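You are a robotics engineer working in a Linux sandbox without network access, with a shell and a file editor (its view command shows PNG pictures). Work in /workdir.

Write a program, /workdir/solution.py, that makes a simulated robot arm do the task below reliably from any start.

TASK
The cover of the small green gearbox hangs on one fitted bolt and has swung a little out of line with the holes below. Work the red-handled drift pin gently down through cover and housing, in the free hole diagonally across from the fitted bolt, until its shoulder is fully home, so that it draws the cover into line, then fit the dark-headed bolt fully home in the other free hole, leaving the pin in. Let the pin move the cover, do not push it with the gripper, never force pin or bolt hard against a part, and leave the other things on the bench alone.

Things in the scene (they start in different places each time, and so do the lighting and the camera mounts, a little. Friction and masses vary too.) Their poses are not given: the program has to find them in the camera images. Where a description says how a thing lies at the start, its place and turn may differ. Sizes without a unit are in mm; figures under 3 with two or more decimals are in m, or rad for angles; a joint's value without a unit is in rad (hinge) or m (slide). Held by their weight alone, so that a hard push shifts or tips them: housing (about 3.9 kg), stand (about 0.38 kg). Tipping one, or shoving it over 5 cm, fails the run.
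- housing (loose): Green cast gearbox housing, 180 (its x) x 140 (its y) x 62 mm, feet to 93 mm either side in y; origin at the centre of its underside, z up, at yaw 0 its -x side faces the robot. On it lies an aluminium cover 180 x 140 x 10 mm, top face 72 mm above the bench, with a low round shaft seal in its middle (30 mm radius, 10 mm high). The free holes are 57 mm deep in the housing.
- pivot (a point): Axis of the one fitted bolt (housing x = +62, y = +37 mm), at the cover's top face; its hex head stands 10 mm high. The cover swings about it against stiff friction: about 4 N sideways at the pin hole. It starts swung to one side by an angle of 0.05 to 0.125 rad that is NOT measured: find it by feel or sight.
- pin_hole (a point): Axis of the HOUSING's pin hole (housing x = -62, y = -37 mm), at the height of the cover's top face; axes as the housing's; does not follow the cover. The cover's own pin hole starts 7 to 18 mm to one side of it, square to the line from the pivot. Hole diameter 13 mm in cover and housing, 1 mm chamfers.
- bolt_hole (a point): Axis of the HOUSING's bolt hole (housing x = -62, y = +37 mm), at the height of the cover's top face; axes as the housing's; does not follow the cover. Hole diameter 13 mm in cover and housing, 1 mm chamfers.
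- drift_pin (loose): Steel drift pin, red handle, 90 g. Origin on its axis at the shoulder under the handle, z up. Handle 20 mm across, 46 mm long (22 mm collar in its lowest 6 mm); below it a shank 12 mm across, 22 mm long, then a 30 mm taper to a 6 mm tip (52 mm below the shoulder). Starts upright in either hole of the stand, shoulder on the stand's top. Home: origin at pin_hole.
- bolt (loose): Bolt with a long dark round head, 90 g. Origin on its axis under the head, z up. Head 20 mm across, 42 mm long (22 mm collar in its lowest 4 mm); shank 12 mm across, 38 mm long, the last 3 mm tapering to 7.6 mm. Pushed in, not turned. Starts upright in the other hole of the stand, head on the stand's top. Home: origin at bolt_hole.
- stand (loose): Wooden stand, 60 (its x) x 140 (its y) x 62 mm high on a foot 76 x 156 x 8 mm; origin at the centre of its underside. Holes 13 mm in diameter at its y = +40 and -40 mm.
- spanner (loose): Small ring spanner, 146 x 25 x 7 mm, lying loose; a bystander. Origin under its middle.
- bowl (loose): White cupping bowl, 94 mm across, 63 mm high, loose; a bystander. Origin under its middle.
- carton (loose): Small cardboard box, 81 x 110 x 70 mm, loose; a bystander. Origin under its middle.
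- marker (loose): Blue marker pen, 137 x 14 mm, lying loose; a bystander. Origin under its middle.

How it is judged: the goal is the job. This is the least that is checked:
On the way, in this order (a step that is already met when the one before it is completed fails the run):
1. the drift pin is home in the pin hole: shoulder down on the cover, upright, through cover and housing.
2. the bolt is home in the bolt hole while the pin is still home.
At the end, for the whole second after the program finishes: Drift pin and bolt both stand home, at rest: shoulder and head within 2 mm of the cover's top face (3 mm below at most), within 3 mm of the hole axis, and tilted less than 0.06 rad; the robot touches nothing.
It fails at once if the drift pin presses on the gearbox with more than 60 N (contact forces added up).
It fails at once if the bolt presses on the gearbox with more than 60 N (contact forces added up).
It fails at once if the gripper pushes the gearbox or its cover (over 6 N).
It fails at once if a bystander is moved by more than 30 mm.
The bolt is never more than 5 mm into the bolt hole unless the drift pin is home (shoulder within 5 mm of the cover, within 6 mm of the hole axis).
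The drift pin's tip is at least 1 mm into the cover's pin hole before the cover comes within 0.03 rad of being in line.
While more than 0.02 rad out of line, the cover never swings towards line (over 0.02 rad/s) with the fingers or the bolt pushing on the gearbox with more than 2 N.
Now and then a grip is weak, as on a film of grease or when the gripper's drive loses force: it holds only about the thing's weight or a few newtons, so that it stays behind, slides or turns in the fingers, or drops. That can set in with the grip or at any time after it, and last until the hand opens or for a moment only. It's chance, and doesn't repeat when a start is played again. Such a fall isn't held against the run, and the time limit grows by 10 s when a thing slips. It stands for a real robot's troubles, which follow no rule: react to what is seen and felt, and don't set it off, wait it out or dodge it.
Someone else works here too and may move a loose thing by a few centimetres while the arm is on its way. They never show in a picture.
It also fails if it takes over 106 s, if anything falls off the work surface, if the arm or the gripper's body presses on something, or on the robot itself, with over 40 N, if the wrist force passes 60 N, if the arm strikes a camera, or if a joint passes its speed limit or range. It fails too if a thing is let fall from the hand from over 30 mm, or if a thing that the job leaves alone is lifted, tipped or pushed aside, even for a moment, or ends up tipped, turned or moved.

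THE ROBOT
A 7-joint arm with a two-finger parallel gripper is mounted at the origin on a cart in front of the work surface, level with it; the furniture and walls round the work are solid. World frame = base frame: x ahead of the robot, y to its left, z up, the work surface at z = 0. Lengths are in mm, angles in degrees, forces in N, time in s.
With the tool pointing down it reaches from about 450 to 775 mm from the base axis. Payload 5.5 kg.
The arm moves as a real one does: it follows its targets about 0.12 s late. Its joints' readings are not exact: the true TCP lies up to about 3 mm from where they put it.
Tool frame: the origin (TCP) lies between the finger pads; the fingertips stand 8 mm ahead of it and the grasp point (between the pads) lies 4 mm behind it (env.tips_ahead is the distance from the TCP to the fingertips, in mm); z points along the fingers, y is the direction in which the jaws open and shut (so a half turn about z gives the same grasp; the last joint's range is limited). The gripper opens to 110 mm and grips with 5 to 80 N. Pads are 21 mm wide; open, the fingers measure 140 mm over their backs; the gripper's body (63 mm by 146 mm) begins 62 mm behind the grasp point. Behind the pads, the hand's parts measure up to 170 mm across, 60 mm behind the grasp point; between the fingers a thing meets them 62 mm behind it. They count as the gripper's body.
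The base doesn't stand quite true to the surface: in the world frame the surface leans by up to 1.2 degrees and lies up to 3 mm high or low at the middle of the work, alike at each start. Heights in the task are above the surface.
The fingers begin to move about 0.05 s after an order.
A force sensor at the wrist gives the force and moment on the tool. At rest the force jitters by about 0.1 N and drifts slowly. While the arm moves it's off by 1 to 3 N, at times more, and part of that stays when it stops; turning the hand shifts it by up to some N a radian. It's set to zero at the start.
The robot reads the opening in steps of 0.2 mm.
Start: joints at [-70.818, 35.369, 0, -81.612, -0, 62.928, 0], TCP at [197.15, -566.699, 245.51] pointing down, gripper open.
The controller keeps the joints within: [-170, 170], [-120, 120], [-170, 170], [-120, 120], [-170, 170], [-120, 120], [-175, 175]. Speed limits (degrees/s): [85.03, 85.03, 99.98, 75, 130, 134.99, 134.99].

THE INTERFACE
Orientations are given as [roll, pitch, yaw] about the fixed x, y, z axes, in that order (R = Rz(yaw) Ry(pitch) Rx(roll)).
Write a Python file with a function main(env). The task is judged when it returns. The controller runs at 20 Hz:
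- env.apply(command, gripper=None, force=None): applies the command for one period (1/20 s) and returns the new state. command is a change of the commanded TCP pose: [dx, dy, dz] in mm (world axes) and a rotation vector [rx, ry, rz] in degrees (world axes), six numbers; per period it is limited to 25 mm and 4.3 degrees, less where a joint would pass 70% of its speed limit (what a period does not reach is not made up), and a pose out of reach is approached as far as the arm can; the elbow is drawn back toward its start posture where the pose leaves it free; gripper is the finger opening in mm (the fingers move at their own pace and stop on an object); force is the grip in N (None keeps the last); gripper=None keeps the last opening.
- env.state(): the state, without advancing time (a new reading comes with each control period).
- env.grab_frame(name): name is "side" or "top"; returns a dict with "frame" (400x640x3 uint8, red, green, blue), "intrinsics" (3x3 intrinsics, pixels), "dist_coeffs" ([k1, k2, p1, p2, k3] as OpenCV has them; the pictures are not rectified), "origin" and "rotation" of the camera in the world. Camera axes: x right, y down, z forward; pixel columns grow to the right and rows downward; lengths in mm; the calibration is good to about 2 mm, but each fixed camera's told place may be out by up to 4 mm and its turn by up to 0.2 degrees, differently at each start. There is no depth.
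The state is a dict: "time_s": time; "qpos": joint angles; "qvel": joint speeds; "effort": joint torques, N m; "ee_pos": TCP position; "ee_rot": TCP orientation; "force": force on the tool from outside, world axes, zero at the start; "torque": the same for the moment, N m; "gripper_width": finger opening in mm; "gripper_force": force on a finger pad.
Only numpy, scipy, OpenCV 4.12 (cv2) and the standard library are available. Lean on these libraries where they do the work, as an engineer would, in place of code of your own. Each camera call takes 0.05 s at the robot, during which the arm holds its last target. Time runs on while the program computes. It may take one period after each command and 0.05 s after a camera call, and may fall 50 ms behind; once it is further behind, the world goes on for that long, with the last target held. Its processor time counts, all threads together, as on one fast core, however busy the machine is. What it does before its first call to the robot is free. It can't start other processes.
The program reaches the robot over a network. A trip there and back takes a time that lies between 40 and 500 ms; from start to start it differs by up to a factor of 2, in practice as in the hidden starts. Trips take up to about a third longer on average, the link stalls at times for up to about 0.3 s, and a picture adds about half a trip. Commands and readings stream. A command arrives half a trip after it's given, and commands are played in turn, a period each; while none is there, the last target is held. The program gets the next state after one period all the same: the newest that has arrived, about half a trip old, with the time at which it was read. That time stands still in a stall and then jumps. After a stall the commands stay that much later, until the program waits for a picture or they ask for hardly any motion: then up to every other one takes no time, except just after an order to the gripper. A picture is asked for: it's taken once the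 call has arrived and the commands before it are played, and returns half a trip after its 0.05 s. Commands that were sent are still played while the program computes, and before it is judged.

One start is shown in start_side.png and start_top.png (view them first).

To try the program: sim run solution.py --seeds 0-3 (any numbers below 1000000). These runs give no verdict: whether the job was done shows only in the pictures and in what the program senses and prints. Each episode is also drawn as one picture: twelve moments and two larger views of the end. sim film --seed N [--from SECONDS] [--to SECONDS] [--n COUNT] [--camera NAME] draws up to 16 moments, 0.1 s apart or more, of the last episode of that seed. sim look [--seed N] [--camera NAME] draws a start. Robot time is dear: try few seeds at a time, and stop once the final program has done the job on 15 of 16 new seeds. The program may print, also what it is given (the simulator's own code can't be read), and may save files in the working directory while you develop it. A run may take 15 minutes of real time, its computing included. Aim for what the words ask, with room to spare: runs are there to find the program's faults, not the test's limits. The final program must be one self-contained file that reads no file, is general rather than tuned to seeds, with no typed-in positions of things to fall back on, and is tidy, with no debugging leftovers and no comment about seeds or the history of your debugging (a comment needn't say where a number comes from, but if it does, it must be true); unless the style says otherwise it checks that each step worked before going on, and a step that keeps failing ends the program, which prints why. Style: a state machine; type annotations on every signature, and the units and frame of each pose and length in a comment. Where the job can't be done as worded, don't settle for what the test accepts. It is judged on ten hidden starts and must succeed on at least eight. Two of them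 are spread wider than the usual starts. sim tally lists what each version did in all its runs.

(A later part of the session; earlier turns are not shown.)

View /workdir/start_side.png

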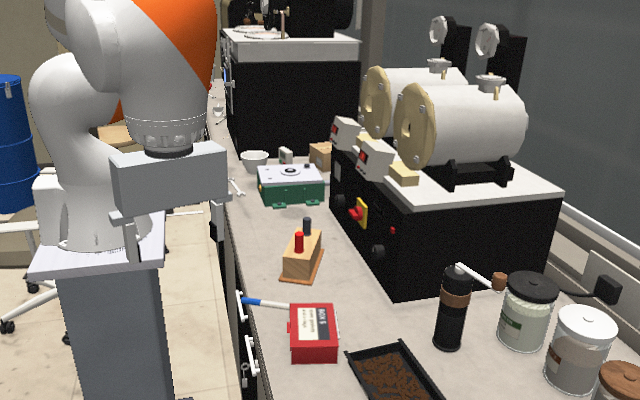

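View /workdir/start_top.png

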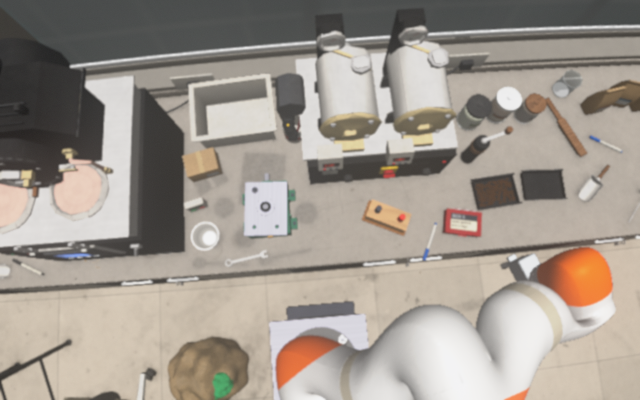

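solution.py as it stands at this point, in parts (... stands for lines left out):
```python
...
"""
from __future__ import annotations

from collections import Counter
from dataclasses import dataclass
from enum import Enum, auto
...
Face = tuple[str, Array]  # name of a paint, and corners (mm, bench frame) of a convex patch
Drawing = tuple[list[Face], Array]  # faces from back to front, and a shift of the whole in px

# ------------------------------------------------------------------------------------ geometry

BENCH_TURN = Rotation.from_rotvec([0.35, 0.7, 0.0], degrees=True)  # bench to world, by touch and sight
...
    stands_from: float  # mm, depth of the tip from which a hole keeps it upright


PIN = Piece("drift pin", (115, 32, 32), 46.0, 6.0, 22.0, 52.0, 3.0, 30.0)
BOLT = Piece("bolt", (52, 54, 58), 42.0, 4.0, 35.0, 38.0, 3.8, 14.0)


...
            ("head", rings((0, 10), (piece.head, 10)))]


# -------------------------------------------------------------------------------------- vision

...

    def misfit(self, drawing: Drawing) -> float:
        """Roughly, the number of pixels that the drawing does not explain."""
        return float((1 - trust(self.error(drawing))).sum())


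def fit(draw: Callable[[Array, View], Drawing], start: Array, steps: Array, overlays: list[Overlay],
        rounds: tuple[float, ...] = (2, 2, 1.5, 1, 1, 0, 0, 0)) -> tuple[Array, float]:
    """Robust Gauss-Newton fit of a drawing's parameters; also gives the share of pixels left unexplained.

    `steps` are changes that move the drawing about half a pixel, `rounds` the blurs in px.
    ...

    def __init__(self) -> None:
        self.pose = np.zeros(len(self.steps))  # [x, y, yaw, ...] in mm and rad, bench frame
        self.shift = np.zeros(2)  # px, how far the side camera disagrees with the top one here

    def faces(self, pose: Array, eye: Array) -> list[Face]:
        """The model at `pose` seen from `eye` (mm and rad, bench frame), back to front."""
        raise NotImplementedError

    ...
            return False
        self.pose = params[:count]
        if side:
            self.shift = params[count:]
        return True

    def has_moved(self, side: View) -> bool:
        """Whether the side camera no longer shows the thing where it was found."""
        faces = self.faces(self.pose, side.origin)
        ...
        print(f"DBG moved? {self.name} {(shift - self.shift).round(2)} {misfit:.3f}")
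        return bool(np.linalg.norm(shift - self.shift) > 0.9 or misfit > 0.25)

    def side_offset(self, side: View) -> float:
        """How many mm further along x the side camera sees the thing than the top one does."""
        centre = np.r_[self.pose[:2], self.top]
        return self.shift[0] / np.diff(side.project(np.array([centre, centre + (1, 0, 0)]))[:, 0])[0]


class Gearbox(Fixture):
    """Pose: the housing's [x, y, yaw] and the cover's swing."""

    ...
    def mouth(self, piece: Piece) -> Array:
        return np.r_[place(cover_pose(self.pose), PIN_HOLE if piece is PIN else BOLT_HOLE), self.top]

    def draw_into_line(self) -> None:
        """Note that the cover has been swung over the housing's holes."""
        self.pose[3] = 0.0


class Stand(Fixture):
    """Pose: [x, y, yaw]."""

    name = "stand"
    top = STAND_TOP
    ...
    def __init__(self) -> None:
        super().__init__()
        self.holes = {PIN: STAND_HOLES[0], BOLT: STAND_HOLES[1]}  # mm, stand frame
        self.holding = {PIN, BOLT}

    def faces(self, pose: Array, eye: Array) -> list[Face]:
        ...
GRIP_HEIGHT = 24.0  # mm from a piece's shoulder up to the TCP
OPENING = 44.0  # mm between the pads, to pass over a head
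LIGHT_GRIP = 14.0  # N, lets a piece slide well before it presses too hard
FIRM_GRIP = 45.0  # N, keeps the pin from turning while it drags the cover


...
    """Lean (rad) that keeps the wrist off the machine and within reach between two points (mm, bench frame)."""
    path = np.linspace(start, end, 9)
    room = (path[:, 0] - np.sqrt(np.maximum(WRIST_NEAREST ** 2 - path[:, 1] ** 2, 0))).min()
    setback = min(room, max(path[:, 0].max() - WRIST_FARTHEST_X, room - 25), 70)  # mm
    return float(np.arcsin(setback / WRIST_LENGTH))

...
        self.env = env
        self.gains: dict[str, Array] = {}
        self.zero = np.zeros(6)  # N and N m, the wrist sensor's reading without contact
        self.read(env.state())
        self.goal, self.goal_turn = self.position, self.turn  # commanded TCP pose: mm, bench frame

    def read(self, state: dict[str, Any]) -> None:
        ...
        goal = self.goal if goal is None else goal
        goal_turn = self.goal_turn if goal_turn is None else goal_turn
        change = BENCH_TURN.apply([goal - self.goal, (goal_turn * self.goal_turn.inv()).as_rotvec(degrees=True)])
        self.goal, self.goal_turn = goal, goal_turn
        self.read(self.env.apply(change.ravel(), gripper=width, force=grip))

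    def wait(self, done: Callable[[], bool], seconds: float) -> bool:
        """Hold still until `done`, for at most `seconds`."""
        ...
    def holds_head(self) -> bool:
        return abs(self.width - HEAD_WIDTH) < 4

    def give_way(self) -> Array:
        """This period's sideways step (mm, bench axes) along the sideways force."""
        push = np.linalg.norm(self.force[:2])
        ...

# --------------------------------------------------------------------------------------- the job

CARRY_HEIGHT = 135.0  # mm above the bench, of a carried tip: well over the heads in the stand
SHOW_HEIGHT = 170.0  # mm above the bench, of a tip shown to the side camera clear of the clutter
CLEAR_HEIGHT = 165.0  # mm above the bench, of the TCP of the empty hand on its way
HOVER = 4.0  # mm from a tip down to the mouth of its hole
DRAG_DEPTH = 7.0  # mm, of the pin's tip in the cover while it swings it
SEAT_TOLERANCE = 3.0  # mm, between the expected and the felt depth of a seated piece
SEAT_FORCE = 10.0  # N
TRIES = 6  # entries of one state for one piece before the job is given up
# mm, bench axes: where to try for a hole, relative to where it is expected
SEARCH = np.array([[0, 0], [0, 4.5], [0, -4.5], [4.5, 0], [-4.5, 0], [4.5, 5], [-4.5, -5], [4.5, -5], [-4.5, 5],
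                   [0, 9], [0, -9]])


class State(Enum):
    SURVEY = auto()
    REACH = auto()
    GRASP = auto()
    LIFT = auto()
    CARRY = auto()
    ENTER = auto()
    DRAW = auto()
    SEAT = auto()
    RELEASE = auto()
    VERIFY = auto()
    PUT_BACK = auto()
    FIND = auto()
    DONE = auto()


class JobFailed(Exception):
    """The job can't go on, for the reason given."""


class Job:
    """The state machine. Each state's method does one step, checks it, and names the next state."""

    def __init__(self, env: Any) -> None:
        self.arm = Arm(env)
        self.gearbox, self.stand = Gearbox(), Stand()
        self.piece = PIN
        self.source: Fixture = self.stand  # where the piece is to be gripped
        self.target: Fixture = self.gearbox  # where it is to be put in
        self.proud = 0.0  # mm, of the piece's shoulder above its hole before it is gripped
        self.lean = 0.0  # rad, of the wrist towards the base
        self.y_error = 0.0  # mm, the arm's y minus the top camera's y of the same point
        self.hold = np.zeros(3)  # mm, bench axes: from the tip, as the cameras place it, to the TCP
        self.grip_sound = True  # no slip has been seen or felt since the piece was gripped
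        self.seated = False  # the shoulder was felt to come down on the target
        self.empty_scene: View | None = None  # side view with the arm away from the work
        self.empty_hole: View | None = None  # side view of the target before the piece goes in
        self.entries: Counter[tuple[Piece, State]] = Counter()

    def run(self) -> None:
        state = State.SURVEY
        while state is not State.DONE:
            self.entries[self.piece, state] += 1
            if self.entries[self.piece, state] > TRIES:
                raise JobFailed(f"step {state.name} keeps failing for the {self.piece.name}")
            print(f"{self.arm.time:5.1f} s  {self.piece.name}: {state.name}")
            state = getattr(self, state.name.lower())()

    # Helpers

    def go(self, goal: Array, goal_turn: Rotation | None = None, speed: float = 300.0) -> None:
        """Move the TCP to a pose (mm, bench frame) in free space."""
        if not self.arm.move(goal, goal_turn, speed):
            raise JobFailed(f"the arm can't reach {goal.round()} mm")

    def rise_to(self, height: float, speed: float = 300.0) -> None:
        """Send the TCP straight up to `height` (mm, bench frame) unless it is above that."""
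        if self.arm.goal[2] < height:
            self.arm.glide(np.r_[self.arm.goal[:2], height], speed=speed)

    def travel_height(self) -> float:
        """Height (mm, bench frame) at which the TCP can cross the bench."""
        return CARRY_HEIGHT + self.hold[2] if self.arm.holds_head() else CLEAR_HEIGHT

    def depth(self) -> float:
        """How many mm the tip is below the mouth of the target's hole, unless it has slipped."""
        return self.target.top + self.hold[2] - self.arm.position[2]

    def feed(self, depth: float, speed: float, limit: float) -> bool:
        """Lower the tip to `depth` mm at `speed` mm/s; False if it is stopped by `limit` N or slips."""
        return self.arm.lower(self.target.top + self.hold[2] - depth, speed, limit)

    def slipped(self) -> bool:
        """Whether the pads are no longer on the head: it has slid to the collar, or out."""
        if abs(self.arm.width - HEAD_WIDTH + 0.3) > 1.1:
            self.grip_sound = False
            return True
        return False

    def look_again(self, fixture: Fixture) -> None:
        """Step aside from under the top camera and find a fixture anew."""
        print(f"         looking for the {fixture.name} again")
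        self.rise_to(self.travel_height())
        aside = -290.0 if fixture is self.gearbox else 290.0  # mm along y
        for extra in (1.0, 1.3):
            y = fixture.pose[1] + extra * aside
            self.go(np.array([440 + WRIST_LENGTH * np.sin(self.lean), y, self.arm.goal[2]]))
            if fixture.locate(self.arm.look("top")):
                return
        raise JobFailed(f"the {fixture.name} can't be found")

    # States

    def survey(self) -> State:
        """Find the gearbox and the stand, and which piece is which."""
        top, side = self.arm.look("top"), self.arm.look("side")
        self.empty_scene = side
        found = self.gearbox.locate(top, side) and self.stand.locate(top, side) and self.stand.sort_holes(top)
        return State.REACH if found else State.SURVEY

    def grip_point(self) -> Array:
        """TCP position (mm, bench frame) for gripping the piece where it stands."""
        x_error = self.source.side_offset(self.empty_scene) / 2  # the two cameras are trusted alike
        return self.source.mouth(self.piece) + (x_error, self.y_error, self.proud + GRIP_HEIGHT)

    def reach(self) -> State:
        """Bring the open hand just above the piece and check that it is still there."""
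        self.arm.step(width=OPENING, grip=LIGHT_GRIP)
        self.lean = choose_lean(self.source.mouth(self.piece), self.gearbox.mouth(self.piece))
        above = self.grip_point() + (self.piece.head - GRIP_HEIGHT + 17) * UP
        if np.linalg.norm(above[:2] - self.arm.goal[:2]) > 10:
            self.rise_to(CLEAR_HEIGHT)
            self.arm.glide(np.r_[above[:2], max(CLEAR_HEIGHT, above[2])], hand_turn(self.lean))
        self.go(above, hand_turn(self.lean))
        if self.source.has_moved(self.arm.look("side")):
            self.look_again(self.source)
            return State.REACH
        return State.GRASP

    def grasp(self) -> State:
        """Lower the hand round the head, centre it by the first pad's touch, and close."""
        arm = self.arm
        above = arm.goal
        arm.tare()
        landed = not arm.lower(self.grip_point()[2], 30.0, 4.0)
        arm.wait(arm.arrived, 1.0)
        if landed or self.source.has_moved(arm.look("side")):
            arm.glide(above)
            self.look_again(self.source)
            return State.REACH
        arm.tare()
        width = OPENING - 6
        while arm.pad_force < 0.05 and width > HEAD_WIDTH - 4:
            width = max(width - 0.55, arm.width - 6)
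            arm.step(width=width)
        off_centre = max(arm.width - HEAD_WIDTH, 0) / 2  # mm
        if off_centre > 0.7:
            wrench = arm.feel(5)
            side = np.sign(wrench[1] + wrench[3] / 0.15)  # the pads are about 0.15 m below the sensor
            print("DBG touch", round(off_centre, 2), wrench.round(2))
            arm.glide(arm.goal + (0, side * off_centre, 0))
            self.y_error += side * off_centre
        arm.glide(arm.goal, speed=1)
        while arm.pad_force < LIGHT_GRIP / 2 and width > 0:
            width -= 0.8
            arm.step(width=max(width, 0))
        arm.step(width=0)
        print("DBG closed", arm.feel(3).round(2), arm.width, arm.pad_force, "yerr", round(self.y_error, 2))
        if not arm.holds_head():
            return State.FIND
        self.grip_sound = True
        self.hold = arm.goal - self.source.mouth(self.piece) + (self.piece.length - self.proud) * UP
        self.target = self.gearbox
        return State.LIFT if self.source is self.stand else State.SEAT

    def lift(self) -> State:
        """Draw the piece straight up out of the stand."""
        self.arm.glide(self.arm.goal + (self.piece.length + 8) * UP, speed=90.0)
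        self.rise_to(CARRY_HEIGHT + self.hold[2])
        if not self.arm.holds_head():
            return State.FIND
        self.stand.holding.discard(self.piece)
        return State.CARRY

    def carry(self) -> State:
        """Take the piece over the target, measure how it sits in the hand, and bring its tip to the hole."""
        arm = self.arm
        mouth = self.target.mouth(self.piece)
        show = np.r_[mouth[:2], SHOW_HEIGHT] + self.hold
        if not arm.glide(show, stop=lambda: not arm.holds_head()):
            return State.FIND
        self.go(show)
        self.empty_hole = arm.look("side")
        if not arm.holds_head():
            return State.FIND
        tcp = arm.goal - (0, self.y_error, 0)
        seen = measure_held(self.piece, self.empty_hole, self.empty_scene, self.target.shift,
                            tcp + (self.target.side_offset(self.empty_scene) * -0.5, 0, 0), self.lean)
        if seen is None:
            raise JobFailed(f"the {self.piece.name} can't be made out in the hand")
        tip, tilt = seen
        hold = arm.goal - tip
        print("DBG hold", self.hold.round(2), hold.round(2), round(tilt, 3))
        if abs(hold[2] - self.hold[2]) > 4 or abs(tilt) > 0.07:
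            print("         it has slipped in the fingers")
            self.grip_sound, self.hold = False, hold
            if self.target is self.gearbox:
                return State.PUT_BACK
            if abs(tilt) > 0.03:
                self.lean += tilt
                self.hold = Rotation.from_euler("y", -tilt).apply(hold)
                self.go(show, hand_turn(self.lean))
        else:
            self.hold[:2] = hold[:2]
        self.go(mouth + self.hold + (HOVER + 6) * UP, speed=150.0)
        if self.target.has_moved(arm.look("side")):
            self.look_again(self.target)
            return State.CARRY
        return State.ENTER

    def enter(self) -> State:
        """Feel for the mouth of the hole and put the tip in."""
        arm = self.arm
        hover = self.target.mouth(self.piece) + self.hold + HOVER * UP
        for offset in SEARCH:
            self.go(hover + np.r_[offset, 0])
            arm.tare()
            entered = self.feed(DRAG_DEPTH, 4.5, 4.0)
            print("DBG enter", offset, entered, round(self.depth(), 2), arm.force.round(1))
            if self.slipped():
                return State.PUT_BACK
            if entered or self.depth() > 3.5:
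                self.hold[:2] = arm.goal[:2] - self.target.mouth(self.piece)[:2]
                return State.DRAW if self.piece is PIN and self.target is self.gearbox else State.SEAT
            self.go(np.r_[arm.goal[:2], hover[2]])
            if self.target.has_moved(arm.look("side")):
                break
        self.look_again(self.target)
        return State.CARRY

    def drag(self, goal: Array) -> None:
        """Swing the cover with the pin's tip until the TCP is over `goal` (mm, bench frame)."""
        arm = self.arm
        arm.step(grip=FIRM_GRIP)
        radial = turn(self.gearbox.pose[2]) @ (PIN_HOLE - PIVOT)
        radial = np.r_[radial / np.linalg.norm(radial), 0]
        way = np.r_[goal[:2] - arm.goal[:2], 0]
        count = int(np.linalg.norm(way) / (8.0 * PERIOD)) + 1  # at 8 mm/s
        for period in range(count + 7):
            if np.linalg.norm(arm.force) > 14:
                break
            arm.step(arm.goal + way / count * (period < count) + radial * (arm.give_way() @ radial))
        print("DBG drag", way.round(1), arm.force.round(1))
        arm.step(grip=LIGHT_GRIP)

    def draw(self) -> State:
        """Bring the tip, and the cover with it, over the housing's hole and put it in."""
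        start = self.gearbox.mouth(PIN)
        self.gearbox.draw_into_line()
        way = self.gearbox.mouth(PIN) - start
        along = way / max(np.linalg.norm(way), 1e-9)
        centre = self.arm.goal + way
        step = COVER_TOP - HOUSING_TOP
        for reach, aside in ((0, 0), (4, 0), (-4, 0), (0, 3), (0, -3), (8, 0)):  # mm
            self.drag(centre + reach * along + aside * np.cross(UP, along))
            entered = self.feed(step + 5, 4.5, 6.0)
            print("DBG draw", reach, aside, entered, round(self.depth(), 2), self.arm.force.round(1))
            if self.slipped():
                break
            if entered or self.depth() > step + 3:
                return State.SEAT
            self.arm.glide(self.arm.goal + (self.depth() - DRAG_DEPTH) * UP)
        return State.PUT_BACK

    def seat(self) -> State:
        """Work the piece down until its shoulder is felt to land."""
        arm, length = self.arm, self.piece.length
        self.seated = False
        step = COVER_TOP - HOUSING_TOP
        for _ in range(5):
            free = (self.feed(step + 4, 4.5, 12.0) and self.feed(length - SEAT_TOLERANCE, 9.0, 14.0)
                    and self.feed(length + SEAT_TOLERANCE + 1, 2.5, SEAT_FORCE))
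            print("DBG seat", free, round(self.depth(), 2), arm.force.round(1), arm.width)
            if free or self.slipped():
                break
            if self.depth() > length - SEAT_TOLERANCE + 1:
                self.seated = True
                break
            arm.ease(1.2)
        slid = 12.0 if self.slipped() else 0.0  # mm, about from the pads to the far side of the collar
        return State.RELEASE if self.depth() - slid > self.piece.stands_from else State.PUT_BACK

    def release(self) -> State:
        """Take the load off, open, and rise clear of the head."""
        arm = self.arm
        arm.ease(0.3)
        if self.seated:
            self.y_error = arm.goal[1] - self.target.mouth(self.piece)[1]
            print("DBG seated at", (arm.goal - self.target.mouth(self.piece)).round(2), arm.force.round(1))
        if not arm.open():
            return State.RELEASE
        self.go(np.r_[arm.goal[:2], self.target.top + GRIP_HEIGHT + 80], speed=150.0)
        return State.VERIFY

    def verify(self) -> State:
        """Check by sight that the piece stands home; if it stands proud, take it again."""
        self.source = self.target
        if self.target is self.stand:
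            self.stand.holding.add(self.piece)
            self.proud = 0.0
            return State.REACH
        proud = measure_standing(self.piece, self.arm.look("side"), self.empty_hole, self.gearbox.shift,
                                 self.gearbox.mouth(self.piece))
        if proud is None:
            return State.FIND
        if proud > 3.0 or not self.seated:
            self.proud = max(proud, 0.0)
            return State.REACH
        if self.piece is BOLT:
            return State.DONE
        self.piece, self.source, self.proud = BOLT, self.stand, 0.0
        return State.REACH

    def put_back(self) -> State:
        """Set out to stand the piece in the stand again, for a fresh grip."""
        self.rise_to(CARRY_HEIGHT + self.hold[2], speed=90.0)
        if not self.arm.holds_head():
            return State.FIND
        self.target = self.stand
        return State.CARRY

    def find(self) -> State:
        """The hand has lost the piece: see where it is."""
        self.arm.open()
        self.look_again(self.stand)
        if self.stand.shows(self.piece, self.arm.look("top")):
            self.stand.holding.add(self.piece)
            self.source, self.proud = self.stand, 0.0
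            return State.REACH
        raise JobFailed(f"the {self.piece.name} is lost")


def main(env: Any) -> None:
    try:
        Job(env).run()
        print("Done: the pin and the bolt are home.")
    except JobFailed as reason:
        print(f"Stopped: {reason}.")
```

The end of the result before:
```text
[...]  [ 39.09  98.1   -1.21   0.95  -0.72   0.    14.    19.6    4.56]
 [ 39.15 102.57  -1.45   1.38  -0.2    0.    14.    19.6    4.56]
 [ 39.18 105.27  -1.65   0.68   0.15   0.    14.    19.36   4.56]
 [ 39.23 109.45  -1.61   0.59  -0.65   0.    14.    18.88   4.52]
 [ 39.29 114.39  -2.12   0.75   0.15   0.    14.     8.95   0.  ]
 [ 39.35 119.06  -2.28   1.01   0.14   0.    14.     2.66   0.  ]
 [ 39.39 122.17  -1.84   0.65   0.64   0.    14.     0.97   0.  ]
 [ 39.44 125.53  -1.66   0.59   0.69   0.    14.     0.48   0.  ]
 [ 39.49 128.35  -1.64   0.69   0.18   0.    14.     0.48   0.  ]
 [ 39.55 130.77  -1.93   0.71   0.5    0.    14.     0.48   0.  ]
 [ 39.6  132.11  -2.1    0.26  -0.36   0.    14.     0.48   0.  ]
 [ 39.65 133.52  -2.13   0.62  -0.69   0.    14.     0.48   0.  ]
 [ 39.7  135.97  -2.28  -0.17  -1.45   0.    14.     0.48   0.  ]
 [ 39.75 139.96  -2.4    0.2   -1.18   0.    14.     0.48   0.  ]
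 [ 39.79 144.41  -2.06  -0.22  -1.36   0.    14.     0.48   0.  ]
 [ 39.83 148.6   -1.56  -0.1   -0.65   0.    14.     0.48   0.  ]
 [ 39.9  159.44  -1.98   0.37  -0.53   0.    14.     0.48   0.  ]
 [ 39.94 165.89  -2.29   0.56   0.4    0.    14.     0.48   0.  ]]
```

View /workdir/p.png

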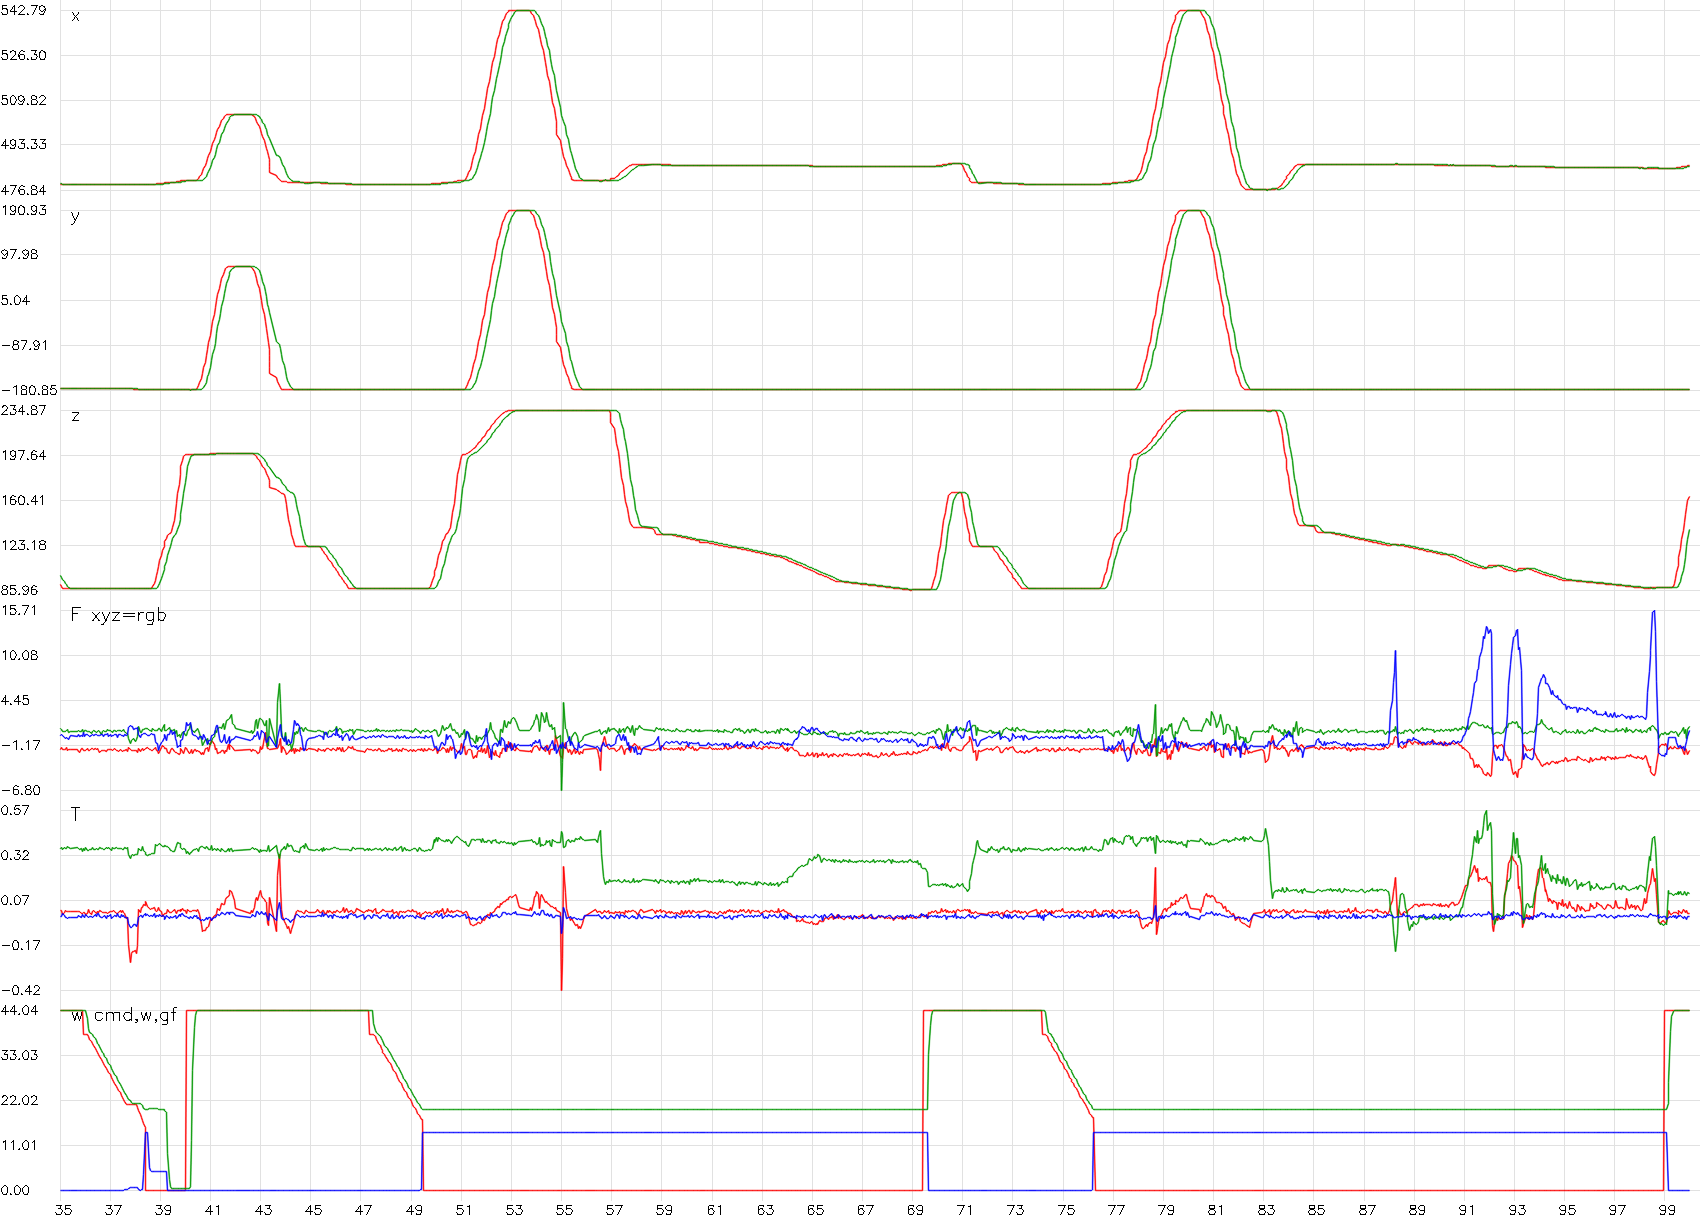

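```bash
cd /workdir; python3 - <<'E'
s=open('solution.py').read()
def sub(a,b,new):
    global s
    i=s.index(a);j=s.index(b,i) if b else len(s);s=s[:i]+new+s[j:]
def rep(a,b):
    global s
    assert s.count(a)==1,(a,s.count(a));s=s.replace(a,b)
rep("3.8, 14.0)","3.8, 9.0)");rep("3.0, 30.0)","3.0, 24.0)")
rep('''        self.shift = np.zeros(2)  # px, how far the side camera disagrees with the top one here
''','''        self.shift = np.zeros(2)  # px, how far the side camera disagrees with the top one here
        self.x_error = 0.0  # mm, the side camera's x of the thing minus the top camera's
        self.y_error = 0.0  # mm, the arm's y of the thing, found by touch, minus the top camera's
''')
rep('''            self.shift = params[count:]
''','''            self.shift = params[count:]
            centre = np.r_[self.pose[:2], self.top]
            self.x_error = self.shift[0] / np.diff(side.project(np.array([centre, centre + (1, 0, 0)]))[:, 0])[0]
''')
sub("    def side_offset(","class Gearbox",'''    def aim(self, piece: Piece) -> Array:
        """The mouth of the piece's hole (mm, bench frame), with the side camera's x and the arm's y."""
        return self.mouth(piece) + (self.x_error, self.y_error, 0)


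''')
sub("\n    def draw_into_line","\n\nclass Stand","")
rep("        self.holding = {PIN, BOLT}","        self.holding = [PIN, BOLT]")
sub("STEEL = ","# -----------",'''STEEL = (105, 105, 105)  # colour of a shank in a balanced picture


def measure_held(piece: Piece, side: View, backdrop: View, shift: Array, pads: Array,
                 lean: float) -> tuple[float, float] | None:
    """How far (mm) the piece has slid up between the pads and its tilt (rad towards +x), if it is seen.

    `pads` (mm, bench frame) is the point of its axis between the pads, `lean` (rad) that of the hand,
    and `shift` (px) corrects the camera.
    """
    def draw(params: Array, _: View) -> Drawing:
        axis = tilted(params[1])
        return piece_faces(piece, pads + (params[0] - GRIP_HEIGHT) * axis, axis), shift

    reach = [("", pads + np.array([[-60, 0, -GRIP_HEIGHT - piece.length - 30], [60, 0, 5]]))]
    overlay = Overlay(side, reach, backdrop=backdrop, border=3)
    fingers = np.array([pads + a * tilted(-lean) + b * tilted(np.pi / 2 - lean) + (0, c, 0)
                        for a in (-10, 60) for b in (-15, 15) for c in (25, -25)])
    overlay.used = overlay.shrink(overlay.labels(([("steel", fingers)], shift)) * 255) < 60
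    overlay.set_colour("steel", STEEL)
    overlay.set_colour("head", piece.colour)
    guesses = [np.array([slide, tilt]) for slide in range(-24, 13, 6) for tilt in np.arange(-0.56, 0.6, 0.07)]
    start = min(guesses, key=lambda guess: overlay.misfit(draw(guess, side)))
    params, _ = fit(draw, start, np.array([1.5, 0.02]), [overlay], (1, 0, 0, 0))
    gain = overlay.gain(draw(params, side))
    print(f"DBG held {start.round(2)} {params.round(3)} gain {gain:.0f}")
    return (float(params[0]), float(params[1])) if gain > 8 else None


def measure_standing(piece: Piece, side: View, backdrop: View, shift: Array, mouth: Array) -> float | None:
    """How many mm the shoulder stands above the hole at `mouth` (mm, bench frame), if it is seen there."""
    def draw(params: Array, _: View) -> Drawing:
        """For [mm along x, mm above the hole]."""
        centre, shoulder = mouth[:2] + (params[0], 0), mouth[2] + params[1]
        return (drum("steel", centre, 6, mouth[2], max(shoulder, mouth[2]))[:1]
                + drum("head", centre, 11, shoulder, shoulder + piece.collar)[:1]
                + drum("head", centre, 10, shoulder, shoulder + piece.head)), shift

    overlay = Overlay(side, draw(np.array([0, 42]), side)[0], lambda window: grow(is_red(window), 1), backdrop, 5)
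    overlay.set_colour("steel side", STEEL)
    overlay.set_colour("head side", piece.colour)
    overlay.set_colour("head top", np.multiply(piece.colour, 1.6))
    guesses = [np.array([off, proud]) for off in range(-6, 7, 2) for proud in range(0, 43, 3)]
    start = min(guesses, key=lambda guess: overlay.misfit(draw(guess, side)))
    params, _ = fit(draw, start, np.array([1.0, 1.2]), [overlay], (0, 0, 0))
    gain = overlay.gain(draw(params, side))
    print(f"DBG standing {start} {params.round(2)} gain {gain:.0f}")
    return float(params[1]) if gain > 15 else None


''')
rep('''        return float((1 - trust(self.error(drawing))).sum())
''','''        return float((1 - trust(self.error(drawing))).sum())

    def gain(self, drawing: Drawing) -> float:
        """Roughly, how many more pixels the drawing explains than the bare background does."""
        return float((1 - trust(self.background - self.window))[self.used].sum()) - self.misfit(drawing)
''')
rep("FIRM_GRIP = 45.0  # N, keeps the pin from turning while it drags the cover","FIRM_GRIP = 50.0  # N, for carrying a piece and for dragging the cover with the pin")
rep("room - 25), 70)","room - 35), 70)")
rep('''        self.read(env.state())
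''','''        self.grips = deque([LIGHT_GRIP], maxlen=18)  # N, as ordered in the last periods
        self.read(env.state())
''')
rep("import Counter","import Counter, deque")
rep('''        self.goal, self.goal_turn = goal, goal_turn
''','''        self.goal, self.goal_turn = goal, goal_turn
        self.grips.append(self.grips[-1] if grip is None else grip)
''')
sub("    def give_way","# -----------",'''    def grip_is_weak(self) -> bool:
        """Whether the pads press clearly less than they were told to."""
        return self.pad_force < 0.75 * min(self.grips)

    def tighten(self) -> bool:
        """Close with the firm grip; False if the pads don't come to press that hard."""
        self.step(width=0, grip=FIRM_GRIP)
        return self.wait(lambda: self.pad_force > 0.9 * FIRM_GRIP, 1.0) and self.holds_head()

    def give_way(self) -> Array:
        """This period's sideways step (mm, bench axes) along the sideways force."""
        push = np.linalg.norm(self.force[:2])
        speed = np.clip(0.45 * (push - 0.9), 0, 3)  # mm/s
        return np.r_[self.force[:2] / max(push, 1e-9) * speed * PERIOD, 0]

    def lower(self, height: float, speed: float, limit: float, settle: bool = True) -> bool:
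        """Lower the TCP to `height` (mm, bench frame) at `speed` mm/s, giving way sideways.

        Stops short and returns False at `limit` N of resistance or if the opening changes.
        Without `settle` it returns as soon as the last step is sent.
        """
        width = self.width
        for _ in range(int((abs(self.goal[2] - height) / speed * 3 + 2) / PERIOD)):
            if self.force[2] > limit or abs(self.width - width) > 1.3:
                break
            if self.position[2] < height + 0.3 + 0.1 * speed or (not settle and self.goal[2] < height + 1e-6):
                return True
            load = max(self.force[2] / limit, np.linalg.norm(self.force[:2]) / 12)
            pace = speed * np.clip(1.4 - 1.3 * load, 0.2, 1)
            lowest = max(height, self.position[2] - 0.4 - speed * DELAY)  # bounds the overshoot in a stall
            drop = np.clip(self.goal[2] - lowest, 0, pace * PERIOD)
            self.step(self.goal + self.give_way() - drop * UP)
        self.step(np.r_[self.goal[:2], max(self.goal[2], self.position[2])])
        return False

    def ease(self, lift: float) -> None:
        """Rise by `lift` mm and let the sideways force die down."""
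        self.step(self.goal + lift * UP)
        for _ in range(7):
            self.step(self.goal + self.give_way())


''')
sub("CARRY_HEIGHT = ",None,'''CARRY_HEIGHT = 135.0  # mm above the bench, of a carried tip: well over the heads in the stand
SHOW_HEIGHT = 165.0  # mm above the bench, of a tip shown to the side camera clear of the clutter
CLEAR_HEIGHT = 165.0  # mm above the bench, of the TCP of the empty hand on its way
LOWEST_TCP = COVER_TOP + GRIP_HEIGHT - 5  # mm above the bench: keeps the fingertips off the cover
COVER_THICKNESS = COVER_TOP - HOUSING_TOP  # mm
HOVER = 4.0  # mm from a tip down to the mouth of its hole
DRAG_DEPTH = 7.0  # mm, of the pin's tip in the cover while it swings it
SEAT_TOLERANCE = 2.5  # mm, between the expected and the felt depth of a seated piece
TRIES = 6  # entries of one state for one piece before the job is given up
# mm, bench axes: where to try for a hole, relative to where it is expected
SEARCH = np.array([[0, 0], [0, 4.5], [0, -4.5], [4.5, 0], [-4.5, 0], [4.5, 5], [-4.5, -5], [4.5, -5], [-4.5, 5],
                   [0, 9], [0, -9]])


class State(Enum):
    SURVEY = auto()
    REACH = auto()
    GRASP = auto()
    LIFT = auto()
    CARRY = auto()
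    ENTER = auto()
    DRAW = auto()
    REGRIP = auto()
    SEAT = auto()
    WITHDRAW = auto()
    RELEASE = auto()
    VERIFY = auto()
    FIND = auto()
    DONE = auto()


class JobFailed(Exception):
    """The job can't go on, for the reason given."""


class Job:
    """The state machine. Each state's method does one step, checks it, and names the next state."""

    def __init__(self, env: Any) -> None:
        self.arm = Arm(env)
        self.gearbox, self.stand = Gearbox(), Stand()
        self.piece = PIN
        self.source: Fixture = self.stand  # where the piece is to be gripped
        self.proud = 0.0  # mm, of the piece's shoulder above its hole before it is gripped
        self.lean = 0.0  # rad, of the wrist towards the base
        self.y_doubt = 7.0  # mm, how far off the middle of the jaws a piece may stand
        self.hold = np.zeros(3)  # mm, bench axes: from the held tip to the TCP
        self.seated = False  # the shoulder was felt to come down on the cover
        self.empty_scene: View | None = None  # side view with the arm away from the work
        self.empty_hole: View | None = None  # side view of the gearbox before the piece goes in
        self.entries: Counter[tuple[Piece, State]] = Counter()

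    def run(self) -> None:
        state = State.SURVEY
        while state is not State.DONE:
            self.entries[self.piece, state] += 1
            if self.entries[self.piece, state] > TRIES:
                raise JobFailed(f"step {state.name} keeps failing for the {self.piece.name}")
            print(f"{self.arm.time:5.1f} s  {self.piece.name}: {state.name}")
            state = getattr(self, state.name.lower())()

    # Helpers

    def go(self, goal: Array, goal_turn: Rotation | None = None, speed: float = 300.0) -> None:
        """Move the TCP to a pose (mm, bench frame) in free space, at `speed` mm/s at most."""
        if not self.arm.move(goal, goal_turn, speed):
            raise JobFailed(f"the arm can't reach {goal.round()} mm")

    def rise(self, speed: float = 300.0) -> None:
        """Send the TCP straight up, at `speed` mm/s at most, to where it can cross the bench."""
        height = CARRY_HEIGHT + self.hold[2] if self.arm.holds_head() else CLEAR_HEIGHT  # mm, bench frame
        if self.arm.goal[2] < height:
            self.arm.glide(np.r_[self.arm.goal[:2], height], speed=speed)

    def grip_point(self) -> Array:
        """TCP position (mm, bench frame) for gripping the piece where it stands."""
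        halfway = self.source.x_error / 2  # the two cameras are trusted alike
        return self.source.aim(self.piece) + (-halfway, 0, self.proud + GRIP_HEIGHT)

    def depth(self) -> float:
        """How many mm the tip is below the cover's top face, unless the piece has slid in the pads."""
        return COVER_TOP + self.hold[2] - self.arm.position[2]

    def feed(self, depth: float, speed: float, limit: float, settle: bool = True) -> bool:
        """Lower the tip to `depth` mm at `speed` mm/s; False if it is stopped by `limit` N or slips."""
        return self.arm.lower(max(COVER_TOP + self.hold[2] - depth, LOWEST_TCP), speed, limit, settle)

    def look_again(self, fixture: Fixture) -> View:
        """Step aside from under the top camera, find a fixture anew, and give the picture."""
        print(f"         looking for the {fixture.name} again")
        self.rise()
        aside = -300.0 if fixture is self.gearbox else 280.0  # mm along y
        for extra in (1.0, 1.3):
            x = WRIST_NEAREST + 15 + WRIST_LENGTH * np.sin(self.lean)
            self.go(np.array([x, fixture.pose[1] + extra * aside, self.arm.goal[2]]))
            top = self.arm.look("top")
            if fixture.locate(top):
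                return top
        raise JobFailed(f"the {fixture.name} can't be found")

    def drag(self, goal: Array, radial: Array) -> bool:
        """Swing the cover with the pin's tip until the TCP is over `goal` (mm, bench frame).

        Gives way along the unit vector `radial`, in which the cover can't move. False if the grip fails.
        """
        arm = self.arm
        sound = arm.tighten()
        way = np.r_[goal[:2] - arm.goal[:2], 0]
        count = int(np.linalg.norm(way) / (10.0 * PERIOD)) + 1  # at 10 mm/s
        for period in range(count + 5):
            sound = sound and arm.pad_force > 0.75 * FIRM_GRIP
            if not sound or np.linalg.norm(arm.force) > 11:
                break
            arm.step(arm.goal + way / count * (period < count) + radial * (arm.give_way() @ radial))
        print("DBG drag", way.round(1), arm.force.round(1), arm.pad_force)
        arm.step(grip=LIGHT_GRIP)
        return sound

    # States

    def survey(self) -> State:
        """Find the gearbox and the stand, and which piece is which."""
        top, side = self.arm.look("top"), self.arm.look("side")
        self.empty_scene = side
        found = self.gearbox.locate(top, side) and self.stand.locate(top, side) and self.stand.sort_holes(top)
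        return State.REACH if found else State.SURVEY

    def reach(self) -> State:
        """Bring the open hand just above the piece and check that it is still there."""
        arm = self.arm
        arm.step(width=OPENING, grip=LIGHT_GRIP)
        self.lean = choose_lean(self.source.mouth(self.piece), self.gearbox.mouth(self.piece))
        above = self.grip_point() + (self.piece.head - GRIP_HEIGHT + 17) * UP
        if np.linalg.norm(above[:2] - arm.goal[:2]) > 10:
            self.rise()
            arm.glide(np.r_[above[:2], max(CLEAR_HEIGHT, above[2])], hand_turn(self.lean))
        self.go(above, hand_turn(self.lean))
        if self.source.has_moved(arm.look("side")):
            self.look_again(self.source)
            return State.REACH
        arm.tare()
        landed = not arm.lower(self.grip_point()[2], 30.0, 4.0)
        if landed or self.source.has_moved(arm.look("side")):
            arm.glide(above)
            self.look_again(self.source)
            return State.REACH
        return State.GRASP

    def grasp(self) -> State:
        """Centre the hand on the head by the first pad's touch, and close."""
        arm = self.arm
        width = HEAD_WIDTH + 2 * self.y_doubt
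        arm.step(width=width, grip=LIGHT_GRIP)
        arm.tare()
        while arm.pad_force < 0.05 and width > HEAD_WIDTH - 2:
            width -= 0.5
            arm.step(width=width)
        arm.wait(lambda: arm.pad_force >= 0.05, 0.6)
        off_centre = (arm.width - HEAD_WIDTH) / 2  # mm
        if off_centre > 0.7 and arm.pad_force >= 0.05:
            wrench = arm.feel(4)
            off_centre *= np.sign(wrench[1] + wrench[3] / 0.18)  # the pads are 0.18 m below the sensor
            print("DBG touch", round(off_centre, 2), wrench.round(2))
            arm.glide(arm.goal + (0, off_centre, 0), speed=15.0)
            self.source.y_error += off_centre
        arm.feel(2)
        sound = arm.tighten()
        if not arm.holds_head():
            return State.FIND
        self.y_doubt = 3.5
        arm.feel(3)
        print("DBG closed", arm.force.round(2), arm.width, arm.pad_force, "yerr", round(self.source.y_error, 2))
        if not sound or arm.pad_force < 0.75 * FIRM_GRIP:
            print("         the grip is weak")
            arm.open()
            return State.GRASP
        self.hold = arm.goal - self.source.aim(self.piece) + (self.piece.length - self.proud) * UP
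        if self.source is self.gearbox:
            arm.step(grip=LIGHT_GRIP)
            return State.SEAT if self.piece.length - self.proud > COVER_THICKNESS + 4 or self.piece is BOLT else State.DRAW
        if self.piece is PIN:
            self.gearbox.y_error = self.stand.y_error
        return State.LIFT

    def lift(self) -> State:
        """Draw the piece straight up out of the stand; set it back if the grip fails."""
        arm = self.arm
        start = arm.goal

        def failing() -> bool:
            return arm.pad_force < 0.75 * FIRM_GRIP

        if arm.glide(start + (self.piece.length + 8) * UP, speed=110.0, stop=failing):
            self.rise()
            self.stand.holding.remove(self.piece)
            return State.CARRY
        print("         the grip is weak")
        arm.step(grip=LIGHT_GRIP)
        arm.wait(arm.arrived, 1.0)
        if arm.holds_head():
            arm.tare()
            arm.lower(start[2] + 2, 20.0, 5.0)
            if arm.holds_head() and arm.position[2] < start[2] + 28:
                arm.open()
                return State.REACH
        return State.FIND

    def carry(self) -> State:
        """Take the piece over the gearbox, measure how it sits in the hand, and bring its tip to the hole."""
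        arm = self.arm
        show = np.r_[self.gearbox.aim(self.piece)[:2], SHOW_HEIGHT] + self.hold
        if not arm.glide(show, stop=lambda: not arm.holds_head()):
            return State.FIND
        self.go(show)
        self.empty_hole = arm.look("side")
        pads = arm.goal - (self.hold[0] + self.gearbox.x_error, self.gearbox.y_error, 0)
        seen = measure_held(self.piece, self.empty_hole, self.empty_scene, self.gearbox.shift, pads, self.lean)
        if not arm.holds_head():
            return State.FIND
        if seen is None:
            return State.CARRY
        slide, tilt = seen
        if abs(slide) < 4:
            slide = 0.0  # the grip's own height is known better than that
        self.hold[2] = GRIP_HEIGHT + self.piece.length - slide
        if abs(tilt) > 0.09:
            print("         it has turned in the fingers")
            self.lean += tilt
            self.go(arm.goal, hand_turn(self.lean))
            return State.CARRY
        self.hold[0] += 0.7 * self.hold[2] * tilt  # read as an offset of the shank's middle
        print("DBG hold", self.hold.round(2), arm.pad_force)
        arm.step(grip=LIGHT_GRIP)
        self.go(self.gearbox.aim(self.piece) + self.hold + HOVER * UP, speed=150.0)
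        return State.ENTER

    def enter(self) -> State:
        """Feel for the mouth of the cover's hole and put the tip in."""
        arm = self.arm
        hover = self.gearbox.aim(self.piece) + self.hold + HOVER * UP
        for offset in SEARCH:
            self.go(hover + np.r_[offset, 0])
            moved = self.gearbox.has_moved(arm.look("side"))
            arm.tare()
            if not arm.holds_head():
                return State.FIND
            if moved:
                break
            entered = self.feed(DRAG_DEPTH, 5.0, 4.5)
            print("DBG enter", offset, entered, round(self.depth(), 2), arm.force.round(1))
            if entered or self.depth() > 3.5:
                return State.DRAW if self.piece is PIN else State.SEAT
            arm.glide(np.r_[arm.goal[:2], hover[2]])
        self.look_again(self.gearbox)
        return State.CARRY

    def draw(self) -> State:
        """Bring the pin's tip, and the cover with it, over the housing's hole and put it in."""
        arm, pose = self.arm, self.gearbox.pose
        hole = place(pose, PIN_HOLE)
        radial = np.r_[(hole - place(pose, PIVOT)) / np.linalg.norm(PIN_HOLE - PIVOT), 0]
        along = -np.sign(pose[3]) * np.cross(UP, radial)
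        centre = self.gearbox.aim(PIN) + self.hold + np.r_[hole - self.gearbox.mouth(PIN)[:2], 0]
        for further, aside in ((0, 0), (4, 0), (-4, 0), (0, 3), (0, -3), (8, 0)):  # mm
            if not self.drag(centre + further * along + aside * radial, radial):
                return State.REGRIP if arm.holds_head() else State.FIND
            entered = self.feed(COVER_THICKNESS + 4, 5.0, 6.0)
            print("DBG draw", further, aside, entered, round(self.depth(), 2), arm.force.round(1))
            if entered or self.depth() > COVER_THICKNESS + 3:
                return State.SEAT
            arm.glide(arm.goal + (self.depth() - DRAG_DEPTH) * UP)
        return State.WITHDRAW

    def regrip(self) -> State:
        """Stand the pin's tip on the housing, and open and close the jaws too briefly for it to topple."""
        arm = self.arm
        arm.ease(0)
        self.feed(COVER_THICKNESS + 1, 4.0, 3.0)
        for width in (HEAD_WIDTH + 5,) * 3 + (0,):
            arm.step(width=width)
        arm.feel(8)
        if not arm.holds_head():
            return State.FIND
        self.hold[2] = arm.goal[2] - HOUSING_TOP
        arm.glide(arm.goal + (COVER_THICKNESS - DRAG_DEPTH) * UP, speed=15.0)
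        return State.DRAW

    def seat(self) -> State:
        """Work the piece down until its shoulder is felt to land."""
        arm, length = self.arm, self.piece.length
        width = arm.width
        self.seated = False
        for _ in range(4):
            free = (self.feed(COVER_THICKNESS + 3, 5.0, 12.0, settle=False)
                    and self.feed(length - SEAT_TOLERANCE, 11.0, 14.0, settle=False)
                    and self.feed(length + SEAT_TOLERANCE + 1, 2.2, 8.0))
            print("DBG seat", free, round(self.depth(), 2), arm.force.round(1), arm.width, arm.pad_force)
            if free or abs(arm.width - width) > 1.3:
                break
            if self.depth() > length - SEAT_TOLERANCE:
                self.seated = True
                break
            arm.ease(1.2)
        if not arm.holds_head():
            return State.FIND
        slid = 10.0 * (abs(arm.width - width) > 1.3)  # mm, about from the pads to the collar
        self.proud = max(length - self.depth() + slid, 0)
        return State.RELEASE if length - self.proud > self.piece.stands_from else State.WITHDRAW

    def withdraw(self) -> State:
        """Take the piece out of the gearbox for a new try."""
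        self.arm.ease(1)
        self.arm.glide(self.arm.goal + (self.depth() + HOVER) * UP, speed=30.0)
        self.arm.tighten()
        self.look_again(self.gearbox)
        return State.CARRY

    def release(self) -> State:
        """Take the load off, open, and rise clear of the head."""
        arm = self.arm
        arm.ease(0.3)
        self.gearbox.pose[3] = 0.0
        print("DBG seated at", (arm.goal - self.gearbox.aim(self.piece) - self.hold).round(2), arm.force.round(1), self.gearbox.mouth(self.piece).round(), self.stand.mouth(self.piece).round())
        if self.seated:
            self.gearbox.y_error = arm.goal[1] - self.gearbox.mouth(self.piece)[1]
        if not arm.open():
            return State.RELEASE
        self.go(np.r_[arm.goal[:2], CLEAR_HEIGHT + self.proud], speed=200.0)
        return State.VERIFY

    def verify(self) -> State:
        """Check by sight that the piece stands home; if that is in doubt, grip it and seat it again."""
        proud = measure_standing(self.piece, self.arm.look("side"), self.empty_hole, self.gearbox.shift,
                                 self.gearbox.mouth(self.piece))
        if proud is None and self.piece is PIN:
            return State.FIND
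        if proud is not None:  # the bolt can be hidden behind the pin; then the felt depth stands
            self.proud = max(proud, 0.0)
        if self.proud > 4.0 or not self.seated:
            self.source = self.gearbox
            return State.REACH
        if self.piece is BOLT:
            return State.DONE
        self.piece, self.source, self.proud = BOLT, self.stand, 0.0
        return State.REACH

    def find(self) -> State:
        """The hand has lost the piece: see where it is."""
        self.arm.open()
        top = self.look_again(self.stand)
        if self.stand.shows(self.piece, top):
            self.stand.holding = list({self.piece, *self.stand.holding})
            self.source, self.proud = self.stand, 0.0
            return State.REACH
        if self.empty_hole:
            self.go(self.gearbox.aim(self.piece) + 140 * UP)
            proud = measure_standing(self.piece, self.arm.look("side"), self.empty_hole, self.gearbox.shift,
                                     self.gearbox.mouth(self.piece))
            if proud is not None:
                self.source, self.proud = self.gearbox, max(proud, 0.0)
                return State.REACH
        raise JobFailed(f"the {self.piece.name} is lost")


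def main(env: Any) -> None:
    np.set_printoptions(suppress=True,linewidth=200) #DBG
    try:
        Job(env).run()
        print("Done: the pin and the bolt are home.")
    except JobFailed as reason:
        print(f"Stopped: {reason}.")
''')
open('solution.py','w').write(s)
E
cat > off2.py <<'E'
import pickle,sys,time
from solution import *
np.set_printoptions(suppress=True,linewidth=170)
for rid,L in(('94037236',[(13,15,PIN),(53,54,BOLT),(80,81,BOLT),(114,116,BOLT)]),('94196971',[(13,15.2,PIN),(20,22,PIN),(50,51,BOLT)])):
    F=pickle.load(open(f'runs/{rid}.pkl','rb'))['frames']
    top,side=View('top',F[0][2],None),View('side',F[1][2],None);g,s=Gearbox(),Stand();g.locate(top,side);s.locate(top,side)
    for a,b,p in L:
      for t,n,f,st in F:
        if a<t<b and n=='side':
            pos=BENCH_TURN.inv().apply(st['ee_pos']-BENCH_ORIGIN)
            if pos[2]<200: continue
            t0=time.time();measure_held(p,View('side',f,side.gains),side,g.shift,pos-(-s.x_error/2+g.x_error,0,0),.2);print(t,p.name,time.time()-t0)
E
OMP_NUM_THREADS=1 python3 off2.py | grep -v locate
```

```text
DBG held [0. 0.] [-1.318  0.009] gain 58
14.0333 drift pin 0.05959510803222656
DBG held [0. 0.] [-1.485  0.011] gain 32
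53.6 bolt 0.0530390739440918
DBG held [ 0.   -0.07] [-0.97  -0.034] gain 40
80.3333 bolt 0.0517423152923584
DBG held [0.   0.07] [-0.798  0.037] gain 41
115.125 bolt 0.05140066146850586
DBG held [0. 0.] [-1.192 -0.002] gain 55
14.625 drift pin 0.061489105224609375
DBG held [0. 0.] [-0.58  -0.006] gain 55
21.225 drift pin 0.05998516082763672
DBG held [0. 0.] [-1.068 -0.018] gain 34
50.6583 bolt 0.05208325386047363
```

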